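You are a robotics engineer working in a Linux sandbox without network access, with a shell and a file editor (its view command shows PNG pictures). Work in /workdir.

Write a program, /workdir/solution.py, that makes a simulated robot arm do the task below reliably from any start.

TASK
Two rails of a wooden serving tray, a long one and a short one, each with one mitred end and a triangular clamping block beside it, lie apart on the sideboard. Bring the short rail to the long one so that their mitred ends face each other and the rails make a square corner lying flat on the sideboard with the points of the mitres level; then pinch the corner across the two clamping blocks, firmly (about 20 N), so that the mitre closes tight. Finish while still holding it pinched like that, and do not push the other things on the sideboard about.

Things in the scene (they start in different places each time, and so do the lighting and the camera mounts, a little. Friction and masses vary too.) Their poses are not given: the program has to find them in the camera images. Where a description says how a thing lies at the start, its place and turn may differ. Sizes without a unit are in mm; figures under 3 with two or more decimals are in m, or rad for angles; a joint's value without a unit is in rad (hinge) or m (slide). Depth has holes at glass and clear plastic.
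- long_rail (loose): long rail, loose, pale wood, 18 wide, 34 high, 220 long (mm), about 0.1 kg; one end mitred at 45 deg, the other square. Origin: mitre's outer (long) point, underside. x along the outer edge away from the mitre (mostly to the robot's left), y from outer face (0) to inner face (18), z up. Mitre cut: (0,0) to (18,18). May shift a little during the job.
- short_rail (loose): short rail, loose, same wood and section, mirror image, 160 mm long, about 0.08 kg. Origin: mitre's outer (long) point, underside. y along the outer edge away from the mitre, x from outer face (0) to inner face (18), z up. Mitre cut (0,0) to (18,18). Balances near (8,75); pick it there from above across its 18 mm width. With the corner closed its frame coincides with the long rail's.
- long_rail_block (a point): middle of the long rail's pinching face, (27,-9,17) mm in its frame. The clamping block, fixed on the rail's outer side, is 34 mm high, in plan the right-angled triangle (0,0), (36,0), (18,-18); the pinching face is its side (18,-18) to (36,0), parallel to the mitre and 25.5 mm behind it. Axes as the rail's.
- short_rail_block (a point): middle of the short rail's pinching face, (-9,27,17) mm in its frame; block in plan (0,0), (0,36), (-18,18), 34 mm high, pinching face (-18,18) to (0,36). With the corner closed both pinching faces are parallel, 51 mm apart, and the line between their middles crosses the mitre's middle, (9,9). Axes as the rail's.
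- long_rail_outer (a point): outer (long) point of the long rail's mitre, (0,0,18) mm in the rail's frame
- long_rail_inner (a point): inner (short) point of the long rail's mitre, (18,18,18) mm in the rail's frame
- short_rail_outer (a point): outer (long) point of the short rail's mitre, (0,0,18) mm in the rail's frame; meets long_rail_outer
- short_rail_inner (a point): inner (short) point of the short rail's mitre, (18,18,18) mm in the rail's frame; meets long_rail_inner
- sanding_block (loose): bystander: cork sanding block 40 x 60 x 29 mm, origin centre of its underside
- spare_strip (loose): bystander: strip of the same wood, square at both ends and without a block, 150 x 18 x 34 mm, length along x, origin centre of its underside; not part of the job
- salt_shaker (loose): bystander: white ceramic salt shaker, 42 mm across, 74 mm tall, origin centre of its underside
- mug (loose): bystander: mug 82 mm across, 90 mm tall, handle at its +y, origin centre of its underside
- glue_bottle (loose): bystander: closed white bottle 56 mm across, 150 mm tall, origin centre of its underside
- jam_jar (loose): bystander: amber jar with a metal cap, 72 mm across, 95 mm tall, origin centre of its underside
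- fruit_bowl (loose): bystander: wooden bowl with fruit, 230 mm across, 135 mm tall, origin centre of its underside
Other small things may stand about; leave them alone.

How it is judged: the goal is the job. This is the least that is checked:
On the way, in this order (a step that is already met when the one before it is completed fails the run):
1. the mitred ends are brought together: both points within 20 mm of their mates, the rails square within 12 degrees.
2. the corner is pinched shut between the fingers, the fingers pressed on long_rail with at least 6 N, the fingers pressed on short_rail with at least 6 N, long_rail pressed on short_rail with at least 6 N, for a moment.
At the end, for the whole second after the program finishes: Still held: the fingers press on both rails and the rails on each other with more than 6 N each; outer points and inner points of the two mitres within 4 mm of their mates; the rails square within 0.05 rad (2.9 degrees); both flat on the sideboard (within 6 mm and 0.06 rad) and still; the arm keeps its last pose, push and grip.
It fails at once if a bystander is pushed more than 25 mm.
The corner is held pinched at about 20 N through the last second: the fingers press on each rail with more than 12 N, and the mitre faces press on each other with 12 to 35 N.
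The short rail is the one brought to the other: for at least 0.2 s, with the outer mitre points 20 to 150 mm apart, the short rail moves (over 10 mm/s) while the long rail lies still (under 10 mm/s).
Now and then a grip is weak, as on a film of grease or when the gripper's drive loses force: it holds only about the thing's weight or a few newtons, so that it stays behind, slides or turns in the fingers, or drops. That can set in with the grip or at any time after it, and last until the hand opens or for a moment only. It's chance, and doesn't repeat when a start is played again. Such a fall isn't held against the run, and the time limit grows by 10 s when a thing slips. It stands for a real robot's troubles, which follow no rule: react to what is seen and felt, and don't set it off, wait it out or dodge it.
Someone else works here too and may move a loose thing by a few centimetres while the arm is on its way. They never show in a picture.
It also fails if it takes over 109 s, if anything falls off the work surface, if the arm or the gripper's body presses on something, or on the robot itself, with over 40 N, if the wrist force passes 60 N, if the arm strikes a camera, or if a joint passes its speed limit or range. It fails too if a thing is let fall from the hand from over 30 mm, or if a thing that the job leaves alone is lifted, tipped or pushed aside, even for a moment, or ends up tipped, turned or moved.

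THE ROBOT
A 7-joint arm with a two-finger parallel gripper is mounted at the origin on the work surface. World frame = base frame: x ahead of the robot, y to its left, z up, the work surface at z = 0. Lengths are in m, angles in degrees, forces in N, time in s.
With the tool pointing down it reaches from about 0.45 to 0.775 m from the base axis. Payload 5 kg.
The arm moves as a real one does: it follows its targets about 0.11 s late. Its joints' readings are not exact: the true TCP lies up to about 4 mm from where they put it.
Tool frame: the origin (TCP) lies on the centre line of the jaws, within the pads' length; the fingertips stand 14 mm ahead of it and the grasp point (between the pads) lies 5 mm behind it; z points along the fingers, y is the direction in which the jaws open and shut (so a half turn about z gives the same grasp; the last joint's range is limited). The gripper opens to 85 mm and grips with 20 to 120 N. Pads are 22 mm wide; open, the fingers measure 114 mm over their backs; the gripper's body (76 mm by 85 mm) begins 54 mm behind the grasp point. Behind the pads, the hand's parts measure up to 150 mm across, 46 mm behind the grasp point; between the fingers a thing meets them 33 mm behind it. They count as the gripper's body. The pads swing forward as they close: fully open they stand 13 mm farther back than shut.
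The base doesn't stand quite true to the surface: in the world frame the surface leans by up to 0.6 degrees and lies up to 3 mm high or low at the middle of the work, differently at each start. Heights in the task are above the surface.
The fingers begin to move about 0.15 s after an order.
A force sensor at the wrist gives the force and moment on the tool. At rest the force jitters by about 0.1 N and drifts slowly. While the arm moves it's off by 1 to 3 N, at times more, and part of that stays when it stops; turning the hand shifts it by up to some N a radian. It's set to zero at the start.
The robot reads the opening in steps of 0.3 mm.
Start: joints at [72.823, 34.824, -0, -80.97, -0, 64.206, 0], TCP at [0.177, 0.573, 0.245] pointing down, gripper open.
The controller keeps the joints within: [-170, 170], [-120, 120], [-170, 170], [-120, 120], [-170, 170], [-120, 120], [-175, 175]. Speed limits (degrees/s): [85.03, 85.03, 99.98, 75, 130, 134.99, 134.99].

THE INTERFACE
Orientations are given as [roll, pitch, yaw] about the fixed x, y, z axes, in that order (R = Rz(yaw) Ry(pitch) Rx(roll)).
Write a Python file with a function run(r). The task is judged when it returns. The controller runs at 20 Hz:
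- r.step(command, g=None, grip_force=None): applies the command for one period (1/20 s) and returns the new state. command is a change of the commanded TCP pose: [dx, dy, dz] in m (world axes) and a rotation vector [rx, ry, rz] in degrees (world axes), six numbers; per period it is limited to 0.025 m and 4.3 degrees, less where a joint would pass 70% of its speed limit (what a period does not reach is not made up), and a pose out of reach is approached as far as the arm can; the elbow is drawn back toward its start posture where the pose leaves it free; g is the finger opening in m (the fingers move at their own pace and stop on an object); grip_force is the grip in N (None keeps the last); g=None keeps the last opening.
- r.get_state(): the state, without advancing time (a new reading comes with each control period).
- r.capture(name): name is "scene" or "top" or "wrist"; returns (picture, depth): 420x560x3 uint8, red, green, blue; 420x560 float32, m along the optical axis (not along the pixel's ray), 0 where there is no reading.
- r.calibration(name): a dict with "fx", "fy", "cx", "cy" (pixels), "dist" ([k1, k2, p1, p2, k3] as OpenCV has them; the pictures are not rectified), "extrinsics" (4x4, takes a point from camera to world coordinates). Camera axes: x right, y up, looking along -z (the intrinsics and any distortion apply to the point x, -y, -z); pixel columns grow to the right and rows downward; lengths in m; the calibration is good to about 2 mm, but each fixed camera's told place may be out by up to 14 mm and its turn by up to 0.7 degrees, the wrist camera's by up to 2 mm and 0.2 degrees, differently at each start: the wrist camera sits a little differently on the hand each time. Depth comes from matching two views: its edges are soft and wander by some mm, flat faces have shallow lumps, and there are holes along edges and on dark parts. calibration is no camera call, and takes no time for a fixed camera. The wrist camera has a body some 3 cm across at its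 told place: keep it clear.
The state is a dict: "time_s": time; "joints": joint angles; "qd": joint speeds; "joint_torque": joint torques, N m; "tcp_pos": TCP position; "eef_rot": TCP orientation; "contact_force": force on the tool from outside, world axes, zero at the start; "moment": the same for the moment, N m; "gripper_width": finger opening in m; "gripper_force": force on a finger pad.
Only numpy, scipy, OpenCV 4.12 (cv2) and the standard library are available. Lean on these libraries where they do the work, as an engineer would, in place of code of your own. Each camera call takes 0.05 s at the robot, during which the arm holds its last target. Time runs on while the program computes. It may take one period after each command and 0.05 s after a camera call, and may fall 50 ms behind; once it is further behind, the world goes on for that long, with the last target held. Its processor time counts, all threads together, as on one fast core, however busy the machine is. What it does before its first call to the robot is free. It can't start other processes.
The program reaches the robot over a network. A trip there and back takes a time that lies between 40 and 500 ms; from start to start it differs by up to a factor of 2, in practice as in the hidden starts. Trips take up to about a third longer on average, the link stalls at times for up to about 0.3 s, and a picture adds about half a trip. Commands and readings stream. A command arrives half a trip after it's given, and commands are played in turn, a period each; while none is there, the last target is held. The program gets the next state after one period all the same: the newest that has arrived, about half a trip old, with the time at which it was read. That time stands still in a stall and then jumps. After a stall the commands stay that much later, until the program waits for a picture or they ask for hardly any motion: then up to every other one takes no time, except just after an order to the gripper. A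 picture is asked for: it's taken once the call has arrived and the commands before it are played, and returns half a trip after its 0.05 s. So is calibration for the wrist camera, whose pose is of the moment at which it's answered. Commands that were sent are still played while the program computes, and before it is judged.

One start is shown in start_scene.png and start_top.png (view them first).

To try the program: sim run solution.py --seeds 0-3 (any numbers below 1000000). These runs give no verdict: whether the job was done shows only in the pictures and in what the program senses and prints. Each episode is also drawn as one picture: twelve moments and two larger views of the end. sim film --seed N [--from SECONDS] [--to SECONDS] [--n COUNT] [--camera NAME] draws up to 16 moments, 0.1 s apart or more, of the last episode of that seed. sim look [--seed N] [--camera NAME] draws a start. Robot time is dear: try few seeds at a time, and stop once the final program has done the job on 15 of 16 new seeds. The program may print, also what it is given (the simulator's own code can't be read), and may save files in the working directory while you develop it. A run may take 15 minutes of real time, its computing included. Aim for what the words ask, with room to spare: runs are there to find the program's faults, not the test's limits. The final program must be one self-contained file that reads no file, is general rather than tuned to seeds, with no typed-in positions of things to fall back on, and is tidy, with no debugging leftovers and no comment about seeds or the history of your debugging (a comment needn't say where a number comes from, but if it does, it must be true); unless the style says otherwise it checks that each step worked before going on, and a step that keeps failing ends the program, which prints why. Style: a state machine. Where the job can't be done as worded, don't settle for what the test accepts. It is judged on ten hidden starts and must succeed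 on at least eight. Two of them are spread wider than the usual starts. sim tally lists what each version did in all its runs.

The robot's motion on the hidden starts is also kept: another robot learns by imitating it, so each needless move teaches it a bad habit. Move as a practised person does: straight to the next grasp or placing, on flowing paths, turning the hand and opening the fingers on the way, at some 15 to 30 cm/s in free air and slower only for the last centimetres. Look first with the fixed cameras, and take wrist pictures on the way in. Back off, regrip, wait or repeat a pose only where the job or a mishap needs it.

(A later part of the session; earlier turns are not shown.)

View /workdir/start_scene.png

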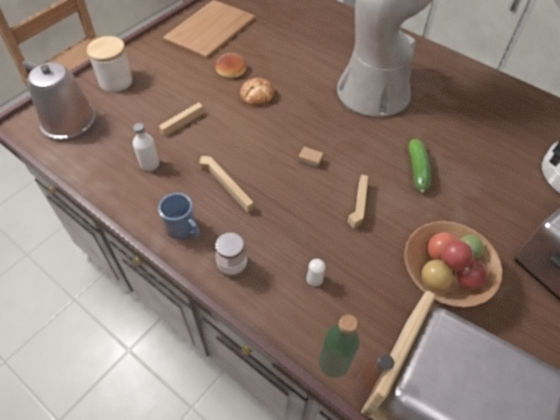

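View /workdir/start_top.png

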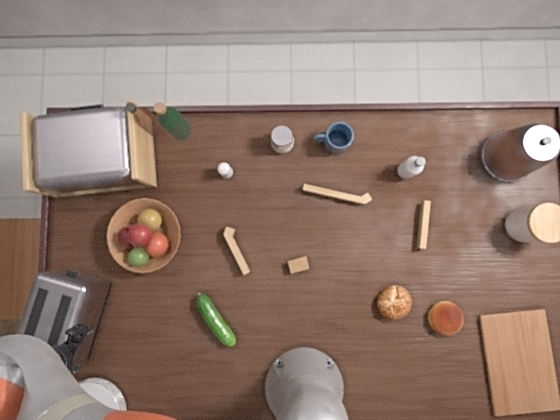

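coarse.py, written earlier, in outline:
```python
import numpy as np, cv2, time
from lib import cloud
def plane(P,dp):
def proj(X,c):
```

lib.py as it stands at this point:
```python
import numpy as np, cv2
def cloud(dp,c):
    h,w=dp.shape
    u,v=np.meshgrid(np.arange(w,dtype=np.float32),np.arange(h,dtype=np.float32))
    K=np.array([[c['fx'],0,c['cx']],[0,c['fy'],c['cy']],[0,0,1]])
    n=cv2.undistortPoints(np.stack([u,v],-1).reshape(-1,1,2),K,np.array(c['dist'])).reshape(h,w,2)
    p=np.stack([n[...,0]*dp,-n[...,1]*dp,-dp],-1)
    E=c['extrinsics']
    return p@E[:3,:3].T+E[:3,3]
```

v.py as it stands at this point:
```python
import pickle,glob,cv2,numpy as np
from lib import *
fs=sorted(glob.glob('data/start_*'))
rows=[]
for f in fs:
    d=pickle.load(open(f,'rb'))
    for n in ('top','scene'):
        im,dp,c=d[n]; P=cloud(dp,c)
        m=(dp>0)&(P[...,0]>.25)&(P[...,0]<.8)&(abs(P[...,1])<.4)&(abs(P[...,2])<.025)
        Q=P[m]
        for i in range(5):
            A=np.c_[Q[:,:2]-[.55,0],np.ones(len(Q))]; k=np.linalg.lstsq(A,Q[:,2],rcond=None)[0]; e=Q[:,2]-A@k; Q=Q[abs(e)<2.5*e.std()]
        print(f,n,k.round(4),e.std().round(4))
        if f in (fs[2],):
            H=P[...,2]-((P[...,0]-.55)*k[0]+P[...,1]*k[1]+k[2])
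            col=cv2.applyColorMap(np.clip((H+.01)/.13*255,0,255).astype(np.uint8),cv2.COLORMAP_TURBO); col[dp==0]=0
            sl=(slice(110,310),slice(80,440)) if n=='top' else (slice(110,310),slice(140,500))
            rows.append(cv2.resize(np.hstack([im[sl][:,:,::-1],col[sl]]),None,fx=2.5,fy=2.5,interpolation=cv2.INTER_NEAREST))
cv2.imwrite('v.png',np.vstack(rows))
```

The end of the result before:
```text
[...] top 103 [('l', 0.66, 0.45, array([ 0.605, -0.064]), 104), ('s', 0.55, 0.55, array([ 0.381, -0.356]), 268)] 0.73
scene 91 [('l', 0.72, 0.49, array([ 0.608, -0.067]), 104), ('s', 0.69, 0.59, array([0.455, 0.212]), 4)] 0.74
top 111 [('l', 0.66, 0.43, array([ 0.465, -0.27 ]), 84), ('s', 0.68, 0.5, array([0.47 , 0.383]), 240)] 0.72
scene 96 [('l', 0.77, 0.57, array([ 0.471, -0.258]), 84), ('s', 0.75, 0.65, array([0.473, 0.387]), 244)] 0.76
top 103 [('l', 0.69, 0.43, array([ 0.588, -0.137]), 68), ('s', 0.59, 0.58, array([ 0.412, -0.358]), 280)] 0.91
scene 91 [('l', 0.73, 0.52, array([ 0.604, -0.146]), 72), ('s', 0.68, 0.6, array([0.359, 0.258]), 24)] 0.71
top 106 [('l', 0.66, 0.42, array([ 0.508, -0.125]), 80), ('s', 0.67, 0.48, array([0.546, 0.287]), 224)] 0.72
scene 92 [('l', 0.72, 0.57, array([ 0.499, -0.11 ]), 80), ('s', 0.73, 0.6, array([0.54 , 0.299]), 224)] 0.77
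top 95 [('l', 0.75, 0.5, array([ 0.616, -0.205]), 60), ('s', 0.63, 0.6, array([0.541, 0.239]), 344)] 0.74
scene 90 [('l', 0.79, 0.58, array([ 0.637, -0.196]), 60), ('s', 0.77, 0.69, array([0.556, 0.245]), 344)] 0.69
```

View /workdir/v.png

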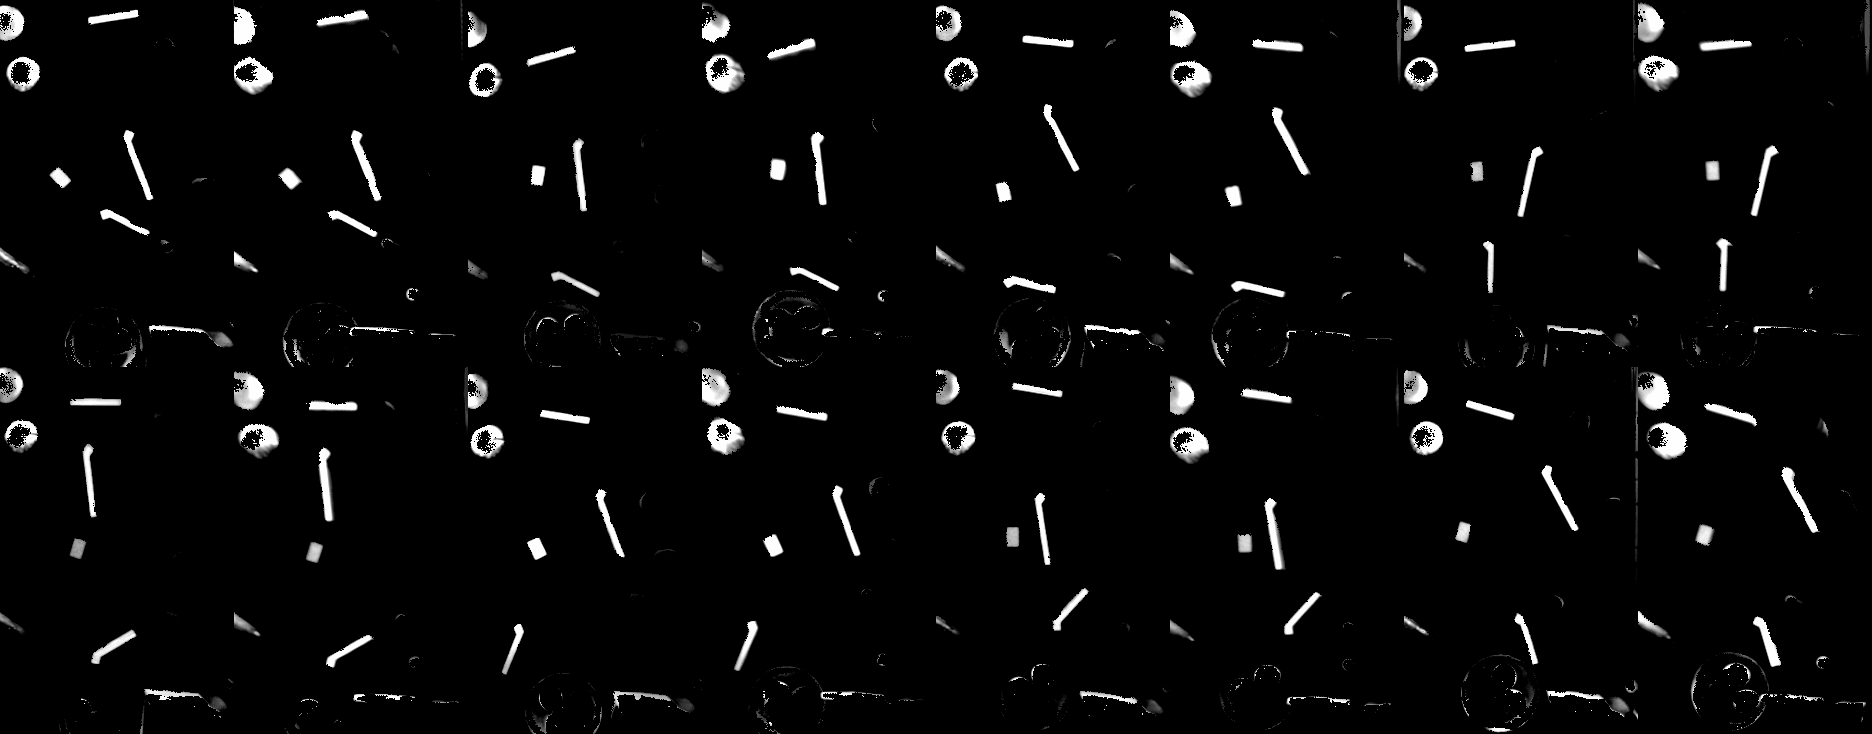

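```bash
cd /workdir; cat > probe1.py <<'E'
import numpy as np, pickle, os, sys
sys.path.insert(0,'/workdir')
from coarse import find
def run(r):
    log=[];pics=[]
    c=r.calibration('top'); im,dp=r.capture('top'); o,_,_=find(im,dp,c); print(o)
    s=r.get_state(); cur=np.r_[s['tcp_pos'],s['eef_rot'][2]]
    def go(t,T,g=None):
        nonlocal cur
        n=int(T*20); u=np.linspace(0,1,n+1); u=u*u*(3-2*u); d=np.array(t)-cur
        for k in list(np.diff(u))+[0]*3:
            s=r.step([*(d[:3]*k),0,0,d[3]*k],g); cur=cur+d*k; log.append((cur.copy(),s))
    def pic():
        s0=r.get_state(); im,dp=r.capture('wrist'); s1=r.get_state(); c=r.calibration('wrist'); s2=r.get_state(); pics.append((im,dp,c,s0,s1,s2,cur.copy()))
    def W(b,p): a=b[2]; return b[1]+np.array([[np.cos(a),-np.sin(a)],[np.sin(a),np.cos(a)]])@p
    b=o['s'][0]; g=W(b,[.009,.075]); yaw=(np.degrees(b[2])-90-20+180)%360-180+20
    pic()
    go([*g,.16,yaw],4,.045); pic()
    go([*g,.11,yaw],.6); pic()
    go([*g,.085,yaw],.5); pic()
    b=o['l'][0]; yaw2=np.degrees(b[2])-90
    go([*g,.16,yaw],.6)
    go([*W(b,[-.02,.06]),.10,yaw2],4,.018); pic()
    go([*W(b,[.009,.009]),.08,yaw2-45],1.2,.08); pic()
    pickle.dump((log,pics,(im,dp,c)),open('data/p1_%d.pkl'%os.getpid(),'wb'))
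E
sim run probe1.py --seeds 0-0; ls data
cat > v.py <<'E'
import pickle,glob,cv2,numpy as np
from lib import *
from scipy.spatial.transform import Rotation as Ro
np.set_printoptions(precision=4,suppress=True,linewidth=150)
log,pics,_=pickle.load(open(sorted(glob.glob('data/p1_*'))[0],'rb'))
A=[];B=[]
for im,dp,c,s0,s1,s2,cur in pics:
    T=np.eye(4);T[:3,:3]=Ro.from_euler('xyz',s2['eef_rot'],degrees=True).as_matrix();T[:3,3]=s2['tcp_pos']
    X=np.linalg.inv(T)@c['extrinsics']; print(X[:3,3],Ro.from_matrix(X[:3,:3]).as_euler('xyz',degrees=True))
    for s in (s0,s1,s2): print('  ',s['time_s'],(s['tcp_pos']-cur[:3])*1e3,s['eef_rot']-[0,0,cur[3]],s['gripper_width'],s['contact_force'],s['joints'][6])
    P=cloud(dp,c); col=cv2.applyColorMap(np.clip((P[...,2]+.01)/.06*255,0,255).astype(np.uint8),cv2.COLORMAP_TURBO); col[dp==0]=0
    print(dp[dp>0].min())
    A.append(im[:,:,::-1]);B.append(col)
cv2.imwrite('v.png',np.vstack([np.hstack(A[:3]),np.hstack(B[:3]),np.hstack(A[3:]),np.hstack(B[3:])]))
E
python3 v.py
```

View /workdir/v.png

```text
seed 0: ran (17.49 s, 0.5 s of it while the program computed)
  peaks (forces smoothed over 0.04 s; joint_speed as a share of its limit): {'wrist_N': 1.66, 'joint_speed': 0.38}
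  printed:
    {'l': ((0.7682511806488037, array([ 0.57579327, -0.10999022]), np.float64(1.1868238913561442)), 0.5135419964790344), 's': ((0.6936296224594116, array([0.49971797, 0.132     ]), np.float64(5.235987755982989)), 0.5966047644615173)}
seed 0 drawn, picture: /workdir/pics/film_9_0.png
1 run
p1_2161.pkl
start_0_901.pkl
start_1_1071.pkl
start_2_1069.pkl
start_3_1072.pkl
start_4_1073.pkl
start_5_1649.pkl
start_6_1655.pkl
start_7_1652.pkl
[ 0.0676 -0.004  -0.129 ] [164.3054  -0.0268  89.9663]
   0.7667 [0. 0. 0.] [179.9989  -0.0037   0.    ] 0.08552599999999999 [-0.0395 -0.0198 -0.0091] -0.0006578265199435529
   1.1083 [-0.0454 -0.0136 -0.0377] [-179.9996    0.001     0.0017] 0.08552599999999999 [ 0.059   0.013  -0.0356] -0.0004526553981631684
   1.3333 [-0.0276 -0.0267 -0.0411] [179.9985   0.0011   0.0018] 0.08552599999999999 [-0.0377  0.0496 -0.0404] -0.002080884039173118
0.07295228
[ 0.0676 -0.004  -0.129 ] [164.3007  -0.0231  89.9681]
   5.4833 [-2.4753  2.583   0.5181] [-179.9901    0.0085    1.4467] 0.045058999999999995 [-2.4875 -4.769   0.0355] 148.54101497165473
   5.8417 [-0.0443 -0.057  -0.0342] [179.995   -0.0011  -0.0007] 0.045058999999999995 [-2.4757 -4.1227 -0.052 ] 151.2594092036408
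   6.075 [-0.051  -0.0263 -0.0601] [-179.9981   -0.0034    0.0032] 0.045058999999999995 [-2.6314 -4.0504 -0.0283] 151.32575494822132
0.07298448
[ 0.0676 -0.004  -0.129 ] [164.3045  -0.0247  89.9614]
   6.8083 [-0.0604 -0.0408 11.1897] [-179.9989   -0.011    -0.0003] 0.045058999999999995 [-2.3958 -4.6154 -0.7524] 152.49483439898302
   7.225 [ 0.0009 -0.1061 -0.0178] [-179.996     0.0003   -0.0071] 0.045058999999999995 [-2.6212 -4.0827  0.0194] 153.73653870973777
   7.4417 [-0.0238 -0.0419 -0.0499] [-179.9995    0.0002   -0.0033] 0.045058999999999995 [-2.6798 -4.0335 -0.0333] 153.75578606504908
0.07308249
[ 0.0676 -0.004  -0.129 ] [164.3029  -0.0252  89.96  ]
   8.0833 [-0.0309 -0.0515  7.0054] [-179.9976   -0.0043   -0.0005] 0.045058999999999995 [-2.5106 -3.7037 -0.0566] 154.77298042948192
   8.45 [ 0.0247 -0.0377 -0.0157] [-179.9966    0.005     0.0018] 0.045058999999999995 [-2.6392 -4.0487  0.2057] 155.83192309273662
   8.65 [-0.0341 -0.058  -0.0585] [179.9999  -0.0014  -0.0048] 0.045058999999999995 [-2.6076 -4.161   0.0618] 155.8647067959934
0.073128685
[ 0.0676 -0.004  -0.129 ] [164.3049  -0.0255  89.9668]
   13.55 [0.5152 2.478  0.5386] [179.9982  -0.0008  -1.2226] 0.018081 [ 1.8249 -2.9808 -0.1288] 21.903298393945036
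   13.9583 [-0.0158 -0.0048 -0.0288] [-179.9998   -0.0005   -0.0039] 0.018081 [ 1.9438 -3.1432  0.0605] 19.455142907007897
   14.1667 [-0.0216  0.003  -0.056 ] [179.9988   0.0002   0.0035] 0.018081 [ 2.0264 -3.0482  0.0123] 19.42134046733737
0.073360406
[ 0.0676 -0.004  -0.129 ] [164.3062  -0.0264  89.9622]
   15.5333 [-2.9975 -0.3895  0.9179] [179.9952   0.0017   2.305 ] 0.08007299999999999 [ 0.9659 -4.9391 -0.3099] 54.31771754075237
   15.8917 [-0.0769 -0.0374 -0.0544] [179.9962   0.0026   0.0014] 0.08007299999999999 [ 0.9316 -4.6723 -0.0289] 56.370270299299335
   16.1 [-0.0435 -0.0129 -0.0488] [179.9989   0.0019  -0.0022] 0.08007299999999999 [ 0.984  -4.6151  0.0789] 56.378662785701394
0.07253022
```

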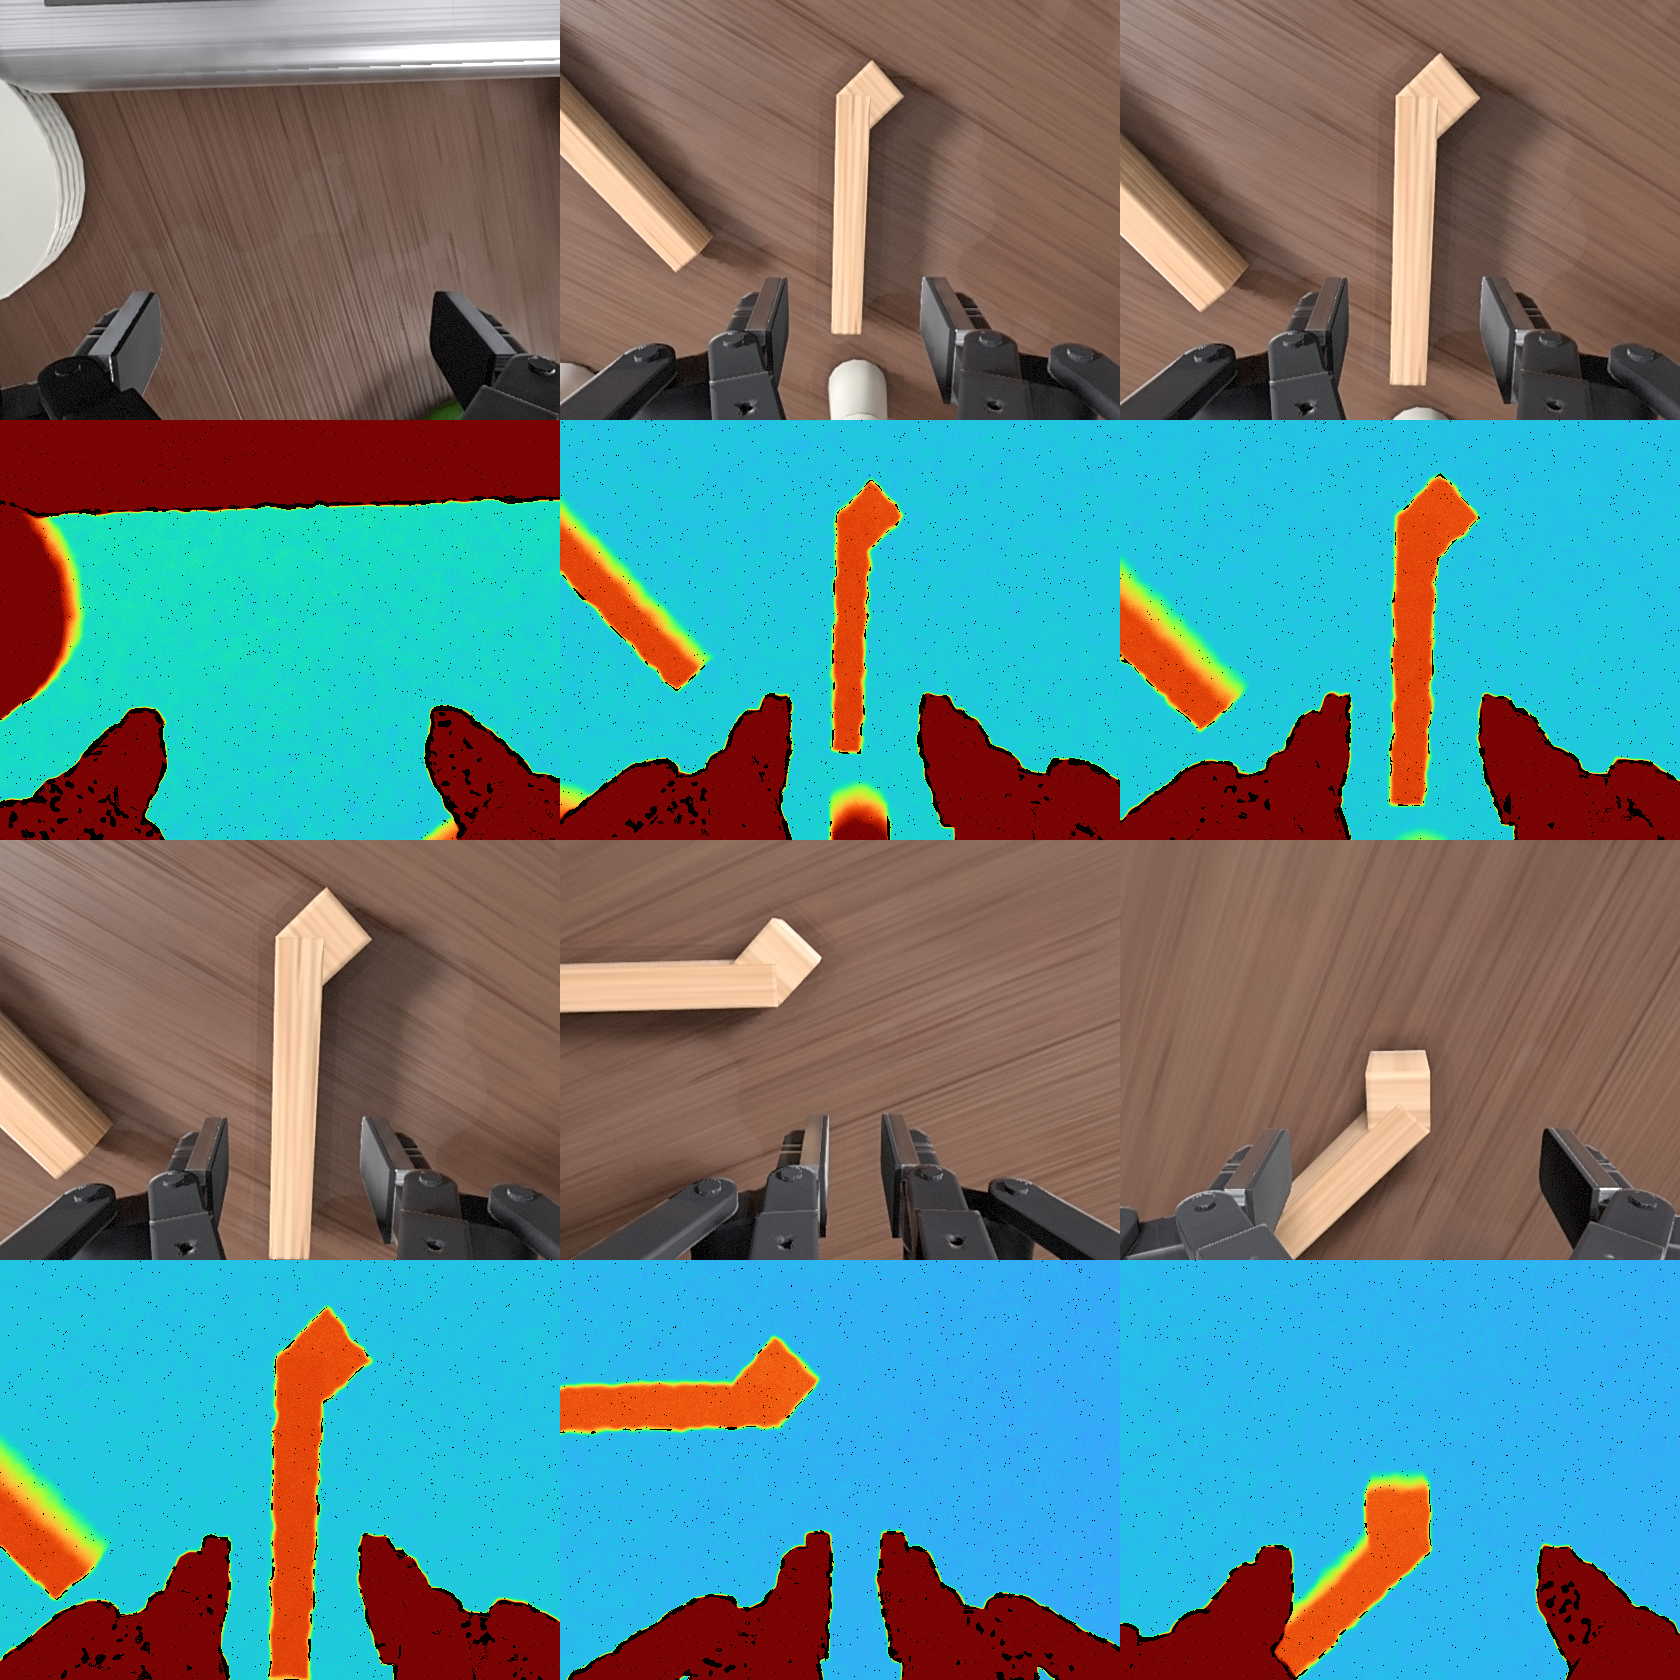

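```bash
cd /workdir; cat > v.py <<'E'
import pickle,glob,cv2,numpy as np
from lib import *
from scipy.spatial.transform import Rotation as Ro
np.set_printoptions(precision=4,suppress=True,linewidth=150)
log,pics,_=pickle.load(open(sorted(glob.glob('data/p1_*'))[0],'rb'))
out=[]
for i in (0,1,4):
    im,dp,c,s0,s1,s2,cur=pics[i]
    R=Ro.from_euler('xyz',s2['eef_rot'],degrees=True).as_matrix()
    P=(cloud(dp,c)-s2['tcp_pos'])@R
    sm=cv2.erode((dp>0).astype(np.uint8),np.ones((3,3)))>0
    Q=P[sm&(P[...,2]<.025)&(P[...,0]<.05)]*1e3
    I=np.full((400,1100,3),255,np.uint8)
    for k in range(-80,81,10):
        cv2.line(I,(400+k*5,0),(400+k*5,400),(200,200,200)); cv2.line(I,(0,280+k*5),(1100,280+k*5),(200,200,200)); cv2.putText(I,str(k),(400+k*5,395),0,.4,0); cv2.putText(I,str(k),(0,280+k*5),0,.4,0)
    for q in Q: cv2.circle(I,(int(400+q[1]*5),int(280+q[2]*5)),0,(255,0,0)); cv2.circle(I,(int(950+q[0]*5),int(280+q[2]*5)),0,(0,0,255))
    cv2.line(I,(950,0),(950,400),0)
    out.append(I)
cv2.imwrite('v.png',np.vstack(out))
for c,s in log[:30]: print(s['time_s'],s['gripper_width'])
E
python3 v.py; for s in 8 9 10 11; do sim look --seed $s --camera top; done
```

View /workdir/v.png

```text
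1.3583 0.08552599999999999
1.4167 0.08552599999999999
1.475 0.08552599999999999
1.5167 0.08552599999999999
1.575 0.08552599999999999
1.6083 0.08552599999999999
1.675 0.08552599999999999
1.7083 0.084091
1.7667 0.07662899999999999
1.825 0.068593
1.8667 0.062566
1.9 0.057686999999999995
1.9417 0.05166
2.0083 0.045058999999999995
2.0583 0.045058999999999995
2.1083 0.045058999999999995
2.1417 0.045058999999999995
2.2333 0.045058999999999995
2.2667 0.045058999999999995
2.3083 0.045058999999999995
2.375 0.045058999999999995
2.4167 0.045058999999999995
2.4667 0.045058999999999995
2.5167 0.045058999999999995
2.5833 0.045058999999999995
2.625 0.045058999999999995
2.6667 0.045058999999999995
2.725 0.045058999999999995
2.7667 0.045058999999999995
2.825 0.045058999999999995
picture: /workdir/pics/look_1.png
picture: /workdir/pics/look_2.png
picture: /workdir/pics/look_3.png
picture: /workdir/pics/look_4.png
```

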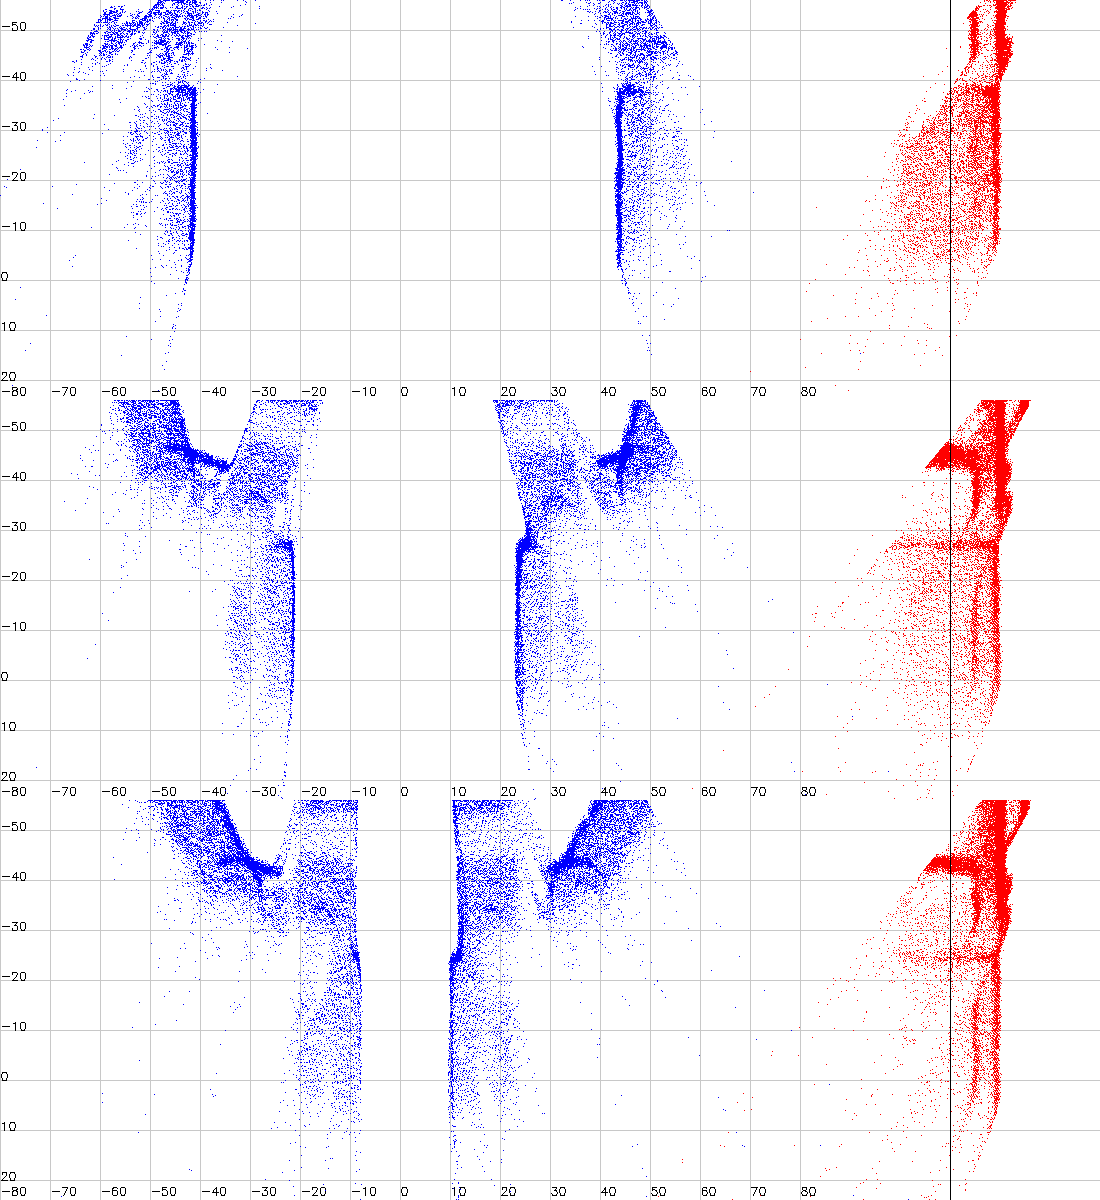

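```bash
cd /workdir; cat > solution.py <<'E'
"""Close the mitred corner of a tray: lay the short rail against the long one and pinch it.

A state machine (class Job) runs

    survey -> reach -> grasp -> carry -> place -> inspect -> pinch -> verify

The fixed cameras give rough poses and the obstacles; the wrist camera gives exact poses just
before each contact. Every state checks its result and falls back to an earlier one if need be.
Units are m, degrees and N. A pose is a 4x4 matrix; a hand "posture" is the vector
(x, y, z, yaw, pitch, roll), with pitch = roll = 0 for fingers pointing straight down.
"""
import itertools
from collections import Counter, namedtuple

import cv2
import numpy as np
from scipy.spatial.transform import Rotation

MM = 1e-3
PERIOD = 0.05
TIME_LIMIT = 100.0
MAX_SETBACKS = 4            # of any one state

RAIL_WIDTH = 18 * MM
RAIL_HEIGHT = 34 * MM
PINCH_WIDTH = 51 * MM
MITRE_POINTS = np.array([(0, 0, 18), (18, 18, 18)]) * MM
ALONG_MITRE = np.array([1, 1, 0]) / np.sqrt(2)
ACROSS_MITRE = np.array([-1, 1, 0]) / np.sqrt(2)    # from the long rail to the short one

FINGERTIP = 14 * MM         # ahead of the TCP, jaws shut
PAD_HALF_WIDTH = 11 * MM
PICK_OPENING = 46 * MM
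PINCH_OPENING = 72 * MM
CARRY_FORCE = 25.0
PINCH_FORCE = 20.0
BUMP_FORCE = 15.0

FAST, MEDIUM, SLOW = 0.27, 0.14, 0.04   # m/s
TURN_RATE = 80.0            # degrees/s
WRIST_RANGE = 170.0         # use made of the last joint
INNER_REACH = 0.46

OVER_RAILS = RAIL_HEIGHT + 15 * MM      # lowest level for anything that travels
PICK_LOOK_HEIGHT = 0.10
PINCH_LOOK_HEIGHT = 0.075
WIDE_LOOK_HEIGHT = 0.18


# ---------------------------------------------------------------- geometry

def frame(xyz=(0, 0, 0), yaw=0.0, pitch=0.0, roll=0.0):
    pose = np.eye(4)
    pose[:3, :3] = Rotation.from_euler("xyz", [roll, pitch, yaw], degrees=True).as_matrix()
    pose[:3, 3] = xyz
    return pose


def apply(pose, points):
    return np.asarray(points) @ pose[:3, :3].T + pose[:3, 3]


def invert(pose):
    return np.linalg.inv(pose)


def wrap(angle):
    return (angle + 180) % 360 - 180


def heading(pose):
    return np.degrees(np.arctan2(pose[1, 0], pose[0, 0]))


def bearing(position):
    return np.degrees(np.arctan2(position[1], position[0]))


def lift(plan, z):
    """Points in plan as 3-D points at height z."""
    return np.column_stack([plan, np.broadcast_to(z, len(plan))])


def hand_pose(posture):
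    return frame(posture[:3], posture[3], posture[4], posture[5] + 180)


def hand_posture(pose, near_yaw):
    roll, pitch, yaw = Rotation.from_matrix(pose[:3, :3]).as_euler("xyz", degrees=True)
    return np.array([*pose[:3, 3], near_yaw + wrap(yaw - near_yaw), pitch, wrap(roll - 180)])


def joint_error(long_pose, short_pose):
    """Gap across the mitre, step along it, and the corner's departure from square."""
    relative = invert(long_pose) @ short_pose
    miss = (apply(relative, MITRE_POINTS) - MITRE_POINTS).mean(axis=0)
    return miss @ ACROSS_MITRE, miss @ ALONG_MITRE, heading(relative)


class Rail:
    """A rail with its block: an upright prism, and sample points for finding it."""

    def __init__(self, name, length, mirrored):
        def plan(points):
            points = np.array(points, float) * MM
            return points[:, ::-1] if mirrored else points

        self.name = name
        self.corners = plan([(0, 0), (18, -18), (36, 0), (length, 0), (length, 18), (18, 18)])
        self.spine = plan([(x, 9) for x in range(20, length - 3, 8)])
        self.anchor = plan([(40, 9)])[0]

        block = plan([(12, -5), (18, -11), (24, -5), (18, -3)])
        beside = plan([(x, y) for x in range(48, length, 14) for y in (-7, 25)])
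        ends = plan([(length + 8, 9), (length + 14, 9), (18, -27), (2, -14), (34, -14), (20, 25)])
        self.probes = np.vstack([self.spine, block, beside, ends]) - self.anchor
        weights = np.repeat([1, 2, -0.5, -1], [len(p) for p in (self.spine, block, beside, ends)])
        self.probe_weights = weights / abs(weights).sum()

        points, normals, sides = [], [], []
        for side, (a, b) in enumerate(zip(self.corners, np.roll(self.corners, -1, axis=0))):
            size = np.linalg.norm(b - a)
            u = (b - a) / size
            spacing = 1.5 * MM if size < 2 * RAIL_WIDTH else 3 * MM
            for s in np.arange(3 * MM, size - 2.5 * MM, spacing):
                points.append(a + s * u)
                normals.append((-u[1], u[0]) if mirrored else (u[1], -u[0]))
                sides.append(side)
        self.edge_points = np.array(points)
        self.edge_normals = lift(normals, 0)
        self.on_block = np.isin(sides, (0, 1))
        self.on_mitre = np.isin(sides, 5)


LONG = Rail("long rail", 220, mirrored=False)
SHORT = Rail("short rail", 160, mirrored=True)


# ---------------------------------------------------------------- perception

Fit = namedtuple("Fit", "pose quality")
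GOOD_FIT = 0.55


class Camera:
    STRIDE = 2      # every second pixel is turned into a point

    def __init__(self, calibration):
        c = calibration
        self.matrix = np.array([[c["fx"], 0, c["cx"]], [0, c["fy"], c["cy"]], [0, 0, 1]])
        self.distortion = np.array(c["dist"], float)
        self.pose = np.array(c["extrinsics"], float)
        grid = np.dstack(np.meshgrid(np.arange(0.0, 560, self.STRIDE),
                                     np.arange(0.0, 420, self.STRIDE)))
        plane = cv2.undistortPoints(grid.reshape(-1, 1, 2), self.matrix, self.distortion)
        plane = plane.reshape(grid.shape)
        self.rays = np.dstack([plane[..., 0], -plane[..., 1], -np.ones(grid.shape[:2])])


class View:
    """One picture with depth, placed in the world; `hand` is the TCP pose of a wrist picture."""

    def __init__(self, camera, camera_pose, picture, depth, hand=None):
        self.camera, self.hand = camera, hand
        self.eye, self.to_camera = camera_pose[:3, 3], invert(camera_pose)
        depth = depth[::camera.STRIDE, ::camera.STRIDE]
        self.valid = depth > 0
        self.points = apply(camera_pose, camera.rays * depth[..., None])
        self.plane = self._fit_surface()
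        height = self.points[..., 2] - self.surface_z(self.points)
        self.height = np.where(self.valid, height, np.nan).astype(np.float32)
        self.pixel_size = self.eye[2] / camera.matrix[0, 0]
        self.depth_slack = max(6 * MM, 0.018 * self.eye[2])

        # How like pale wood each pixel is, with the sideboard at 1.
        pale = picture.astype(np.float32) @ np.float32([1, 1, -1])
        self.pale = pale / np.median(pale[::camera.STRIDE, ::camera.STRIDE][abs(self.height) < 5 * MM])

        fingers = np.zeros(depth.shape, np.uint8)
        if hand is not None:
            self.in_hand = apply(invert(hand), self.points)
            x, y, z = np.moveaxis(self.in_hand, -1, 0)
            fingers[self.valid & (abs(x) < 25 * MM) & (abs(y) < 85 * MM) & (z < FINGERTIP + 4 * MM)] = 1
        self.fingers = cv2.dilate(fingers, np.ones((9, 9), np.uint8))

    def _fit_surface(self):
        points = self.points[::3, ::3][self.valid[::3, ::3]]
        points = points[abs(points[:, 2]) < 25 * MM]
        if len(points) < 100:
            raise Setback("the sideboard is not in view", "survey")
        terms = lift(points[:, :2], 1)
        error = points[:, 2] - np.median(points[:, 2])
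        for _ in range(5):
            near = abs(error) < max(3.5 * np.median(abs(error)), 0.3 * MM)
            plane = np.linalg.lstsq(terms[near], points[near, 2], rcond=None)[0]
            error = points[:, 2] - terms @ plane
        return plane

    def surface_z(self, points):
        return points[..., :2] @ self.plane[:2] + self.plane[2]

    def lying(self, xy, yaw):
        """The pose of a thing that lies flat on the sideboard."""
        slope_x, slope_y = np.degrees(self.plane[:2])
        return frame((*xy, self.surface_z(xy)), 0, -slope_x, slope_y) @ frame(yaw=yaw)

    def project(self, points):
        p = apply(self.to_camera, points)
        x, y = p[..., 0] / -p[..., 2], p[..., 1] / p[..., 2]
        k1, k2, p1, p2, k3 = self.camera.distortion
        r2 = np.minimum(x * x + y * y, 1.0)
        radial = 1 + r2 * (k1 + r2 * (k2 + r2 * k3))
        u = x * radial + 2 * p1 * x * y + p2 * (r2 + 2 * x * x)
        v = y * radial + 2 * p2 * x * y + p1 * (r2 + 2 * y * y)
        return np.stack([u, v], -1) * self.camera.matrix.diagonal()[:2] + self.camera.matrix[:2, 2]

    def sample(self, image, pixels, outside):
        """Read a full-size (interpolated) or strided (nearest) image at pixel positions."""
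        full = image.shape == self.pale.shape
        where = np.atleast_3d(pixels.T).T if pixels.ndim == 2 else pixels
        where = (where / (1 if full else self.camera.STRIDE)).astype(np.float32)
        values = cv2.remap(image, where, None, cv2.INTER_LINEAR if full else cv2.INTER_NEAREST,
                           borderMode=cv2.BORDER_CONSTANT, borderValue=outside)
        return values.reshape(pixels.shape[:-1])

    def find(self, rail, centre, radius):
        """The pose of a rail lying upright with its mitred end near `centre`, or None."""
        fits = [self.refine(rail, pose) for pose in self._candidates(rail, centre, radius)]
        fits = [f for f in fits if f.quality > GOOD_FIT and self.lies_flat(rail, f.pose)]
        return max(fits, key=lambda f: f.quality).pose if fits else None

    def _candidates(self, rail, centre, radius, count=4):
        """Rough poses, from a template tried at all turns on a map of rail-like top faces."""
        cell = 3 * MM
        half = int((radius + 0.21) / cell)
        steps = np.arange(-half, half + 1) * cell
        plan = np.dstack(np.meshgrid(steps, steps)) + centre[:2]
        pixels = self.project(np.dstack([plan, self.surface_z(plan) + RAIL_HEIGHT]))
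        pale = self.sample(self.pale, pixels, np.nan)
        rise = self.sample(self.height, pixels, np.nan) - RAIL_HEIGHT
        evidence = np.nan_to_num(np.clip((pale - 1.35) / 0.2, -1, 1))
        evidence[rise < -self.depth_slack] = -1
        evidence[rise > self.depth_slack] = 0

        within = np.linalg.norm(plan - centre[:2], axis=-1) < radius
        rows, cols = np.nonzero(within & (evidence > 0.3) & np.isfinite(rise))
        if not len(rows):
            return []
        yaws = np.arange(0, 360, 4)
        turned = np.exp(1j * np.radians(yaws))[:, None] * (rail.probes @ [1, 1j]) / cell
        offsets = (np.round(turned.imag) * len(steps) + np.round(turned.real)).astype(int)
        flat, spots = evidence.ravel(), (rows * len(steps) + cols)[:, None]
        scores = np.array([flat[spots + offset] @ rail.probe_weights for offset in offsets])

        poses, anchors = [], plan[rows, cols]
        while len(poses) < count and scores.max() > 0.15:
            turn, spot = np.unravel_index(scores.argmax(), scores.shape)
            poses.append(self.lying(anchors[spot], yaws[turn]) @ frame((*-rail.anchor, 0)))
            scores[np.ix_(abs(wrap(yaws - yaws[turn])) < 30,
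                          np.linalg.norm(anchors - anchors[spot], axis=1) < 25 * MM)] = -1
        return poses

    def refine(self, rail, pose, joined=False):
        """Slide and turn a rail in its own plane until its outline lies on the picture's edges.

        With `joined` the mitre is left out, as the other rail lies against it.
        """
        for search in (6 * MM, 3 * MM, 1.5 * MM):
            local, normals, upper, on_block = self._outline(rail, pose, joined)
            if len(local) < 20:
                return Fit(pose, 0.0)
            pixels = self.project(apply(pose, local))
            shift, found = self._find_edges(pixels, normals, max(search / self.pixel_size, 2.5))

            # Unknowns: two shifts in mm, a turn in degrees, and the outline's bloom in pixels.
            nudges = frame((MM, 0, 0)), frame((0, MM, 0)), frame(yaw=1)
            slopes = [((self.project(apply(pose @ n, local)) - pixels) * normals).sum(1) for n in nudges]
            terms = np.column_stack([*slopes, np.ones(len(local))])
            trust = found * np.where(upper, 1.0, 0.4)
            change, misfit = np.zeros(4), shift
            for scale in (4, 2, 1, 0.6, 0.6):
                weighted = terms.T * (trust / (1 + (misfit / scale) ** 2))
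                change = np.linalg.solve(weighted @ terms + np.diag([0.02, 0.02, 0.02, 5]),
                                         weighted @ shift)
                misfit = shift - terms @ change
            pose = pose @ frame((*change[:2] * MM, 0), change[2])

        agrees = found & (abs(misfit) < np.clip(1.5 * MM / self.pixel_size, 0.6, 1.5))
        block_share = agrees[on_block].sum() / max(on_block.sum(), 10)
        return Fit(pose, min(agrees.mean(), (agrees.mean() + block_share) / 2, 2 * block_share))

    def _outline(self, rail, pose, joined):
        """Visible points of the silhouette in the rail's frame, and its normals in the picture."""
        eye = apply(invert(pose), self.eye)
        upper = ((eye[:2] - rail.edge_points) * rail.edge_normals[:, :2]).sum(1) < 0
        local = lift(rail.edge_points, upper * RAIL_HEIGHT)
        pixels = self.project(apply(pose, local))
        along = self.project(apply(pose, local + np.cross((0, 0, MM), rail.edge_normals))) - pixels
        normals = along[:, ::-1] * (-1, 1) / np.linalg.norm(along, axis=1, keepdims=True)
        keep = self.sample(self.fingers, pixels + 3 * normals, 1) == 0
        keep &= ~(self.sample(self.height, pixels, np.nan)
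                  > pose[2, 3] - self.surface_z(pose[:3, 3]) + RAIL_HEIGHT + 25 * MM)
        if joined:
            keep &= ~rail.on_mitre
        return local[keep], normals[keep], upper[keep], rail.on_block[keep]

    def _find_edges(self, pixels, normals, reach):
        """Offset along each normal to the outermost clear step from pale to dark."""
        offsets = np.arange(-np.ceil(reach) - 1.5, np.ceil(reach) + 1.6, 0.5)
        profile = self.sample(self.pale, pixels[:, None] + offsets[:, None] * normals[:, None], np.nan)
        fall = np.nan_to_num(profile[:, :-4] - profile[:, 4:])
        before, middle, after = fall[:, :-2], fall[:, 1:-1], fall[:, 2:]
        strong = np.maximum(0.5 * middle.max(axis=1, keepdims=True), 0.15)
        peaks = (middle >= before) & (middle > after) & (middle > strong)
        last = (np.arange(len(pixels)), peaks.shape[1] - 1 - peaks[:, ::-1].argmax(axis=1))
        bend = np.minimum(before[last] - 2 * middle[last] + after[last], -1e-6)
        found = peaks.any(axis=1)
        return np.where(found, offsets[3:-3][last[1]] + 0.25 * (before[last] - after[last]) / bend, 0), found

    def lies_flat(self, rail, pose):
        pixels = self.project(apply(pose, lift(rail.spine, RAIL_HEIGHT)))
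        rise = self.sample(self.height, pixels, np.nan) - RAIL_HEIGHT
        rise = rise[(self.sample(self.fingers, pixels, 1) == 0) & (rise < 25 * MM)]
        return len(rise) > 0 and np.percentile(abs(rise), 75) < 0.6 * self.depth_slack

    def find_held(self, expected):
        """The pose of the short rail between the pads, where it may have slid or pitched."""
        x, y, z = np.moveaxis(self.in_hand, -1, 0)
        pale = self.pale[::self.camera.STRIDE, ::self.camera.STRIDE] > 1.3
        top = self.valid & pale & (abs(y) < 4 * MM) & (x > -25 * MM) & (x < 30 * MM) & (z < 25 * MM)
        if top.sum() < 100:
            return None
        slope, level = np.polyfit(x[top], z[top], 1)
        top &= abs(z - slope * x - level) < 1.5 * MM
        if top.sum() < 100:
            return None
        slope, level = np.polyfit(x[top], z[top], 1)
        top_face = self.hand @ frame((0, 0, level), pitch=-np.degrees(np.arctan(slope)))
        along = apply(invert(expected), self.hand[:3, 3])[1]
        for slide in np.array([0, 8, -8, 16, -16]) * MM:
            grip = frame((RAIL_WIDTH / 2, along + slide, RAIL_HEIGHT), -90, 0, 180)
            fit = self.refine(SHORT, top_face @ invert(grip))
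            if fit.quality > GOOD_FIT:
                return fit.pose
        return None

    def pad_offset(self):
        """How far, in the tool frame, the picture shows the open pads from where they are."""
        pads = self.in_hand[self.valid]
        pads = pads[(abs(pads[:, 2] + 15 * MM) < 7 * MM) & (abs(pads[:, 0]) < 16 * MM)
                    & (abs(pads[:, 1]) < PICK_OPENING / 2 + 6 * MM)]
        left, right = pads[pads[:, 1] < 0], pads[pads[:, 1] > 0]
        if min(len(left), len(right)) < 40:
            return np.zeros(3)
        x = np.percentile(pads[:, 0], 85) - PAD_HALF_WIDTH
        y = (np.percentile(left[:, 1], 80) + np.percentile(right[:, 1], 20)) / 2
        return np.clip([x, y, 0], -2.5 * MM, 2.5 * MM)

    def clutter(self, rails=(), ignore=None):
        """Points on whatever stands on the sideboard, but for the given (rail, pose) pairs."""
        skip = np.zeros_like(self.fingers) if ignore is None else ignore.astype(np.uint8)
        for rail, pose in rails:
            for z in np.linspace(0, RAIL_HEIGHT, 5):
                outline = self.project(apply(pose, lift(rail.corners, z))) / self.camera.STRIDE
                cv2.fillPoly(skip, [np.round(outline).astype(np.int32)], 1)
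        skip = cv2.dilate(skip, np.ones((11, 11), np.uint8)) | self.fingers
        smooth = cv2.medianBlur(np.nan_to_num(self.height), 3)
        keep = (skip == 0) & (self.height > self.depth_slack) & (abs(self.height - smooth) < 5 * MM)
        points = lift(self.points[keep][:, :2], self.height[keep])

        # Keep the highest point in each small cell.
        points = points[np.argsort(-points[:, 2])]
        cells = np.round(points[:, :2] / max(2 * MM, 2 * self.pixel_size)) @ [1, 1e4]
        return points[np.unique(cells, return_index=True)[1]]


# ---------------------------------------------------------------- keeping clear

def hand_boxes(opening):
    """The hand as boxes in the tool frame: x centre, half sizes in x and y, z of the underside."""
    jaw = opening / 2 / MM
    return np.array([
        (0, 12, jaw + 15, 14),      # fingers
        (0, 14, jaw + 22, -24),
        (0, 14, jaw + 33, -33),     # knuckles
        (0, 20, jaw + 42, -47),     # links
        (0, 38, 75, -58),           # body
        (68, 20, 24, -108),         # camera
        (0, 70, 70, -150),          # the arm's wrist
    ]) * MM


def clearance(pose, opening, obstacles):
    """Room round the hand at a pose and on its way there along its own axis."""
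    if not len(obstacles):
        return np.inf
    x, y, z = apply(invert(pose), obstacles).T
    return min(np.maximum.reduce([abs(x - cx) - hx, abs(y) - hy, z - under]).min()
               for cx, hx, hy, under in hand_boxes(opening))


def travel_height(posture, boxes, obstacles):
    """The lowest TCP height at which the boxes pass well clear of the rails and obstacles."""
    beside, above = 25 * MM, 18 * MM
    x, y, _ = apply(invert(frame(posture[:3], posture[3])), obstacles).T
    height = OVER_RAILS + boxes[:, 3].max()
    for cx, hx, hy, under in boxes:
        below = (abs(x - cx) < hx + beside) & (abs(y) < hy + beside)
        if below.any():
            height = max(height, obstacles[below, 2].max() + above + under)
    return height


def arch(heights):
    """The lowest concave curve over equally spaced heights."""
    hull = []
    for i, z in enumerate(heights):
        while len(hull) > 1 and ((hull[-1][1] - hull[-2][1]) * (i - hull[-2][0])
                                 <= (z - hull[-2][1]) * (hull[-1][0] - hull[-2][0])):
            hull.pop()
        hull.append((i, z))
    return np.interp(np.arange(len(heights)), *zip(*hull))


# ---------------------------------------------------------------- the arm

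class Setback(Exception):
    """A step did not work; `resume` names the state to go on from."""

    def __init__(self, reason, resume):
        super().__init__(reason)
        self.resume = resume


class Impossible(Exception):
    """The job cannot be done from here."""


class Arm:
    def __init__(self, robot):
        self.robot = robot
        self.state = robot.get_state()
        self.posture = hand_posture(self.measured_pose(), bearing(self.state["tcp_pos"]))
        self.opening, self.grip_force = None, None
        self.camera = Camera(robot.calibration("wrist"))
        self.mount = invert(self.measured_pose()) @ self.camera.pose

    def measured_pose(self):
        roll, pitch, yaw = self.state["eef_rot"]
        return frame(self.state["tcp_pos"], yaw, pitch, roll)

    def posture_for(self, pose):
        """The posture for a pose, turning the short way unless the last joint forbids it."""
        posture = hand_posture(pose, self.posture[3])
        wrist = bearing(posture) - posture[3]
        if abs(wrist) > 187:
            wrist = wrap(wrist)
        posture[3] = bearing(posture) - np.clip(wrist, -WRIST_RANGE, WRIST_RANGE)
        return posture

    def step(self, posture):
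        turn = hand_pose(posture)[:3, :3] @ hand_pose(self.posture)[:3, :3].T
        command = [*(posture[:3] - self.posture[:3]), *Rotation.from_matrix(turn).as_rotvec(degrees=True)]
        self.state = self.robot.step(command, self.opening, self.grip_force)
        self.posture = posture

    def hold(self, seconds, until=None):
        for _ in range(round(seconds / PERIOD)):
            self.step(self.posture)
            if until and until():
                return True
        return False

    def move(self, legs, alarm=None, blend=0.4):
        """Flow through (posture, speed) legs. Brakes and returns False if `alarm()` goes off."""
        postures, times = [self.posture], [0.0]
        for posture, speed in legs:
            change = posture - postures[-1]
            wrist_turn = change[3] - (bearing(posture) - bearing(postures[-1]))
            turn = max(np.linalg.norm(change[3:]), abs(wrist_turn))
            times.append(times[-1] + max(np.linalg.norm(change[:3]) / speed, turn / TURN_RATE, 1e-6))
            postures.append(posture)
        ticks = np.linspace(0, times[-1], int(times[-1] / PERIOD) + 2)
        window = np.hanning(round(blend / PERIOD) + 1)[1:-1]
        changes = np.column_stack([np.convolve(np.diff(np.interp(ticks, times, axis)), window)
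                                   for axis in np.transpose(postures)]) / window.sum()
        for change in changes:
            self.step(self.posture + change)
            if alarm and alarm():
                for share in (0.6, 0.25):
                    self.step(self.posture + share * change)
                return False
        return True

    def lower(self, legs):
        """Move down to the work, and back up at once on meeting something."""
        start, rest = self.posture, self.state["contact_force"][2]
        if self.move(legs, lambda: self.state["contact_force"][2] - rest > BUMP_FORCE, blend=0.3):
            return True
        self.move([(np.r_[self.posture[:2], start[2], self.posture[3:]], MEDIUM)], blend=0.2)
        return False

    def squeeze(self, force):
        """Shut the fingers; returns the opening at which they come to rest."""
        self.opening, self.grip_force = 0.0, force
        self.hold(2.0, lambda: self.state["gripper_force"] > 0.8 * force
                  or self.state["gripper_width"] < 5 * MM)
        self.hold(2 * PERIOD)
        return self.state["gripper_width"]

    def let_go(self, opening):
        held = self.state["gripper_width"]
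        self.opening = opening
        self.hold(1.5, lambda: self.state["gripper_width"] > min(held + 2 * MM, opening - 2 * MM))

    def look(self):
        """A wrist picture, taken at rest."""
        self.hold(3 * PERIOD)
        picture, depth = self.robot.capture("wrist")
        self.state = self.robot.get_state()
        hand = self.measured_pose()
        posture = hand_posture(hand, self.posture[3])
        if np.any(abs(posture - self.posture) > [MM, MM, MM, 0.3, 0.3, 0.3]):
            self.posture = posture      # the controller has cut a command short
        return View(self.camera, hand @ self.mount, picture, depth, hand)


# ---------------------------------------------------------------- the job

class Job:
    def __init__(self, robot):
        self.robot = robot
        self.arm = Arm(robot)
        self.poses = {}             # latest pose of each rail
        self.obstacles = None       # points on tall things, for travelling
        self.grip = None            # pose of the short rail in the tool frame
        self.view = None            # latest wrist picture
        self.mount_trimmed = False

    def run(self):
        state, setbacks = "survey", Counter()
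        try:
            while state != "done":
                if self.arm.state["time_s"] > TIME_LIMIT:
                    raise Impossible("out of time")
                try:
                    state = getattr(self, state)()
                except Setback as setback:
                    self.report(f"{state}: {setback}")
                    setbacks[state] += 1
                    if setbacks[state] > MAX_SETBACKS:
                        raise Impossible(f"{state} keeps failing: {setback}") from None
                    state = setback.resume
        except Impossible as reason:
            self.report(f"stopped, job not done: {reason}")

    def report(self, text):
        print(f"{self.arm.state['time_s']:5.1f} s  {text}")

    # ---- states

    def survey(self):
        """Find the rails, and at first the obstacles too, with the fixed cameras."""
        found = {}
        for name in ("top", "scene"):
            camera = Camera(self.robot.calibration(name))
            view = View(camera, camera.pose, *self.robot.capture(name))
            if self.obstacles is None:
                self.obstacles = self.tall(view.clutter(ignore=self.arm_pixels(view)))
            for rail in (LONG, SHORT):
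                if found.get(rail) is None:
                    found[rail] = view.find(rail, np.array([0.5, 0.0]), 0.5)
            self.poses.update({rail: pose for rail, pose in found.items() if pose is not None})
            if found[SHORT] is not None and LONG in self.poses:
                return "reach"
        missing = SHORT if found[SHORT] is None else LONG
        raise Setback(f"no upright {missing.name} in sight", "survey")

    def reach(self):
        """Go above the short rail, camera toward its mitre, and locate it exactly."""
        self.arm.opening = PICK_OPENING
        above = self.poses[SHORT] @ frame((RAIL_WIDTH / 2, 65 * MM, 0), -90)
        for height in (PICK_LOOK_HEIGHT, WIDE_LOOK_HEIGHT):
            self.travel(above, height, PICK_OPENING)
            view = self.look()
            if not self.mount_trimmed:
                self.arm.mount = frame(-view.pad_offset()) @ self.arm.mount
                view = self.view = view.remounted(self.arm.mount)
                self.mount_trimmed = True
            if self.locate(SHORT):
                self.note_obstacles([(SHORT, self.poses[SHORT])])
                off = np.linalg.norm((self.poses[SHORT] @ frame((9 * MM, 65 * MM, 0)) - above)[:2, 3])
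                return "grasp" if height == PICK_LOOK_HEIGHT and off < 50 * MM else "reach"
        raise Setback("the short rail is not where it was seen", "survey")
E
```

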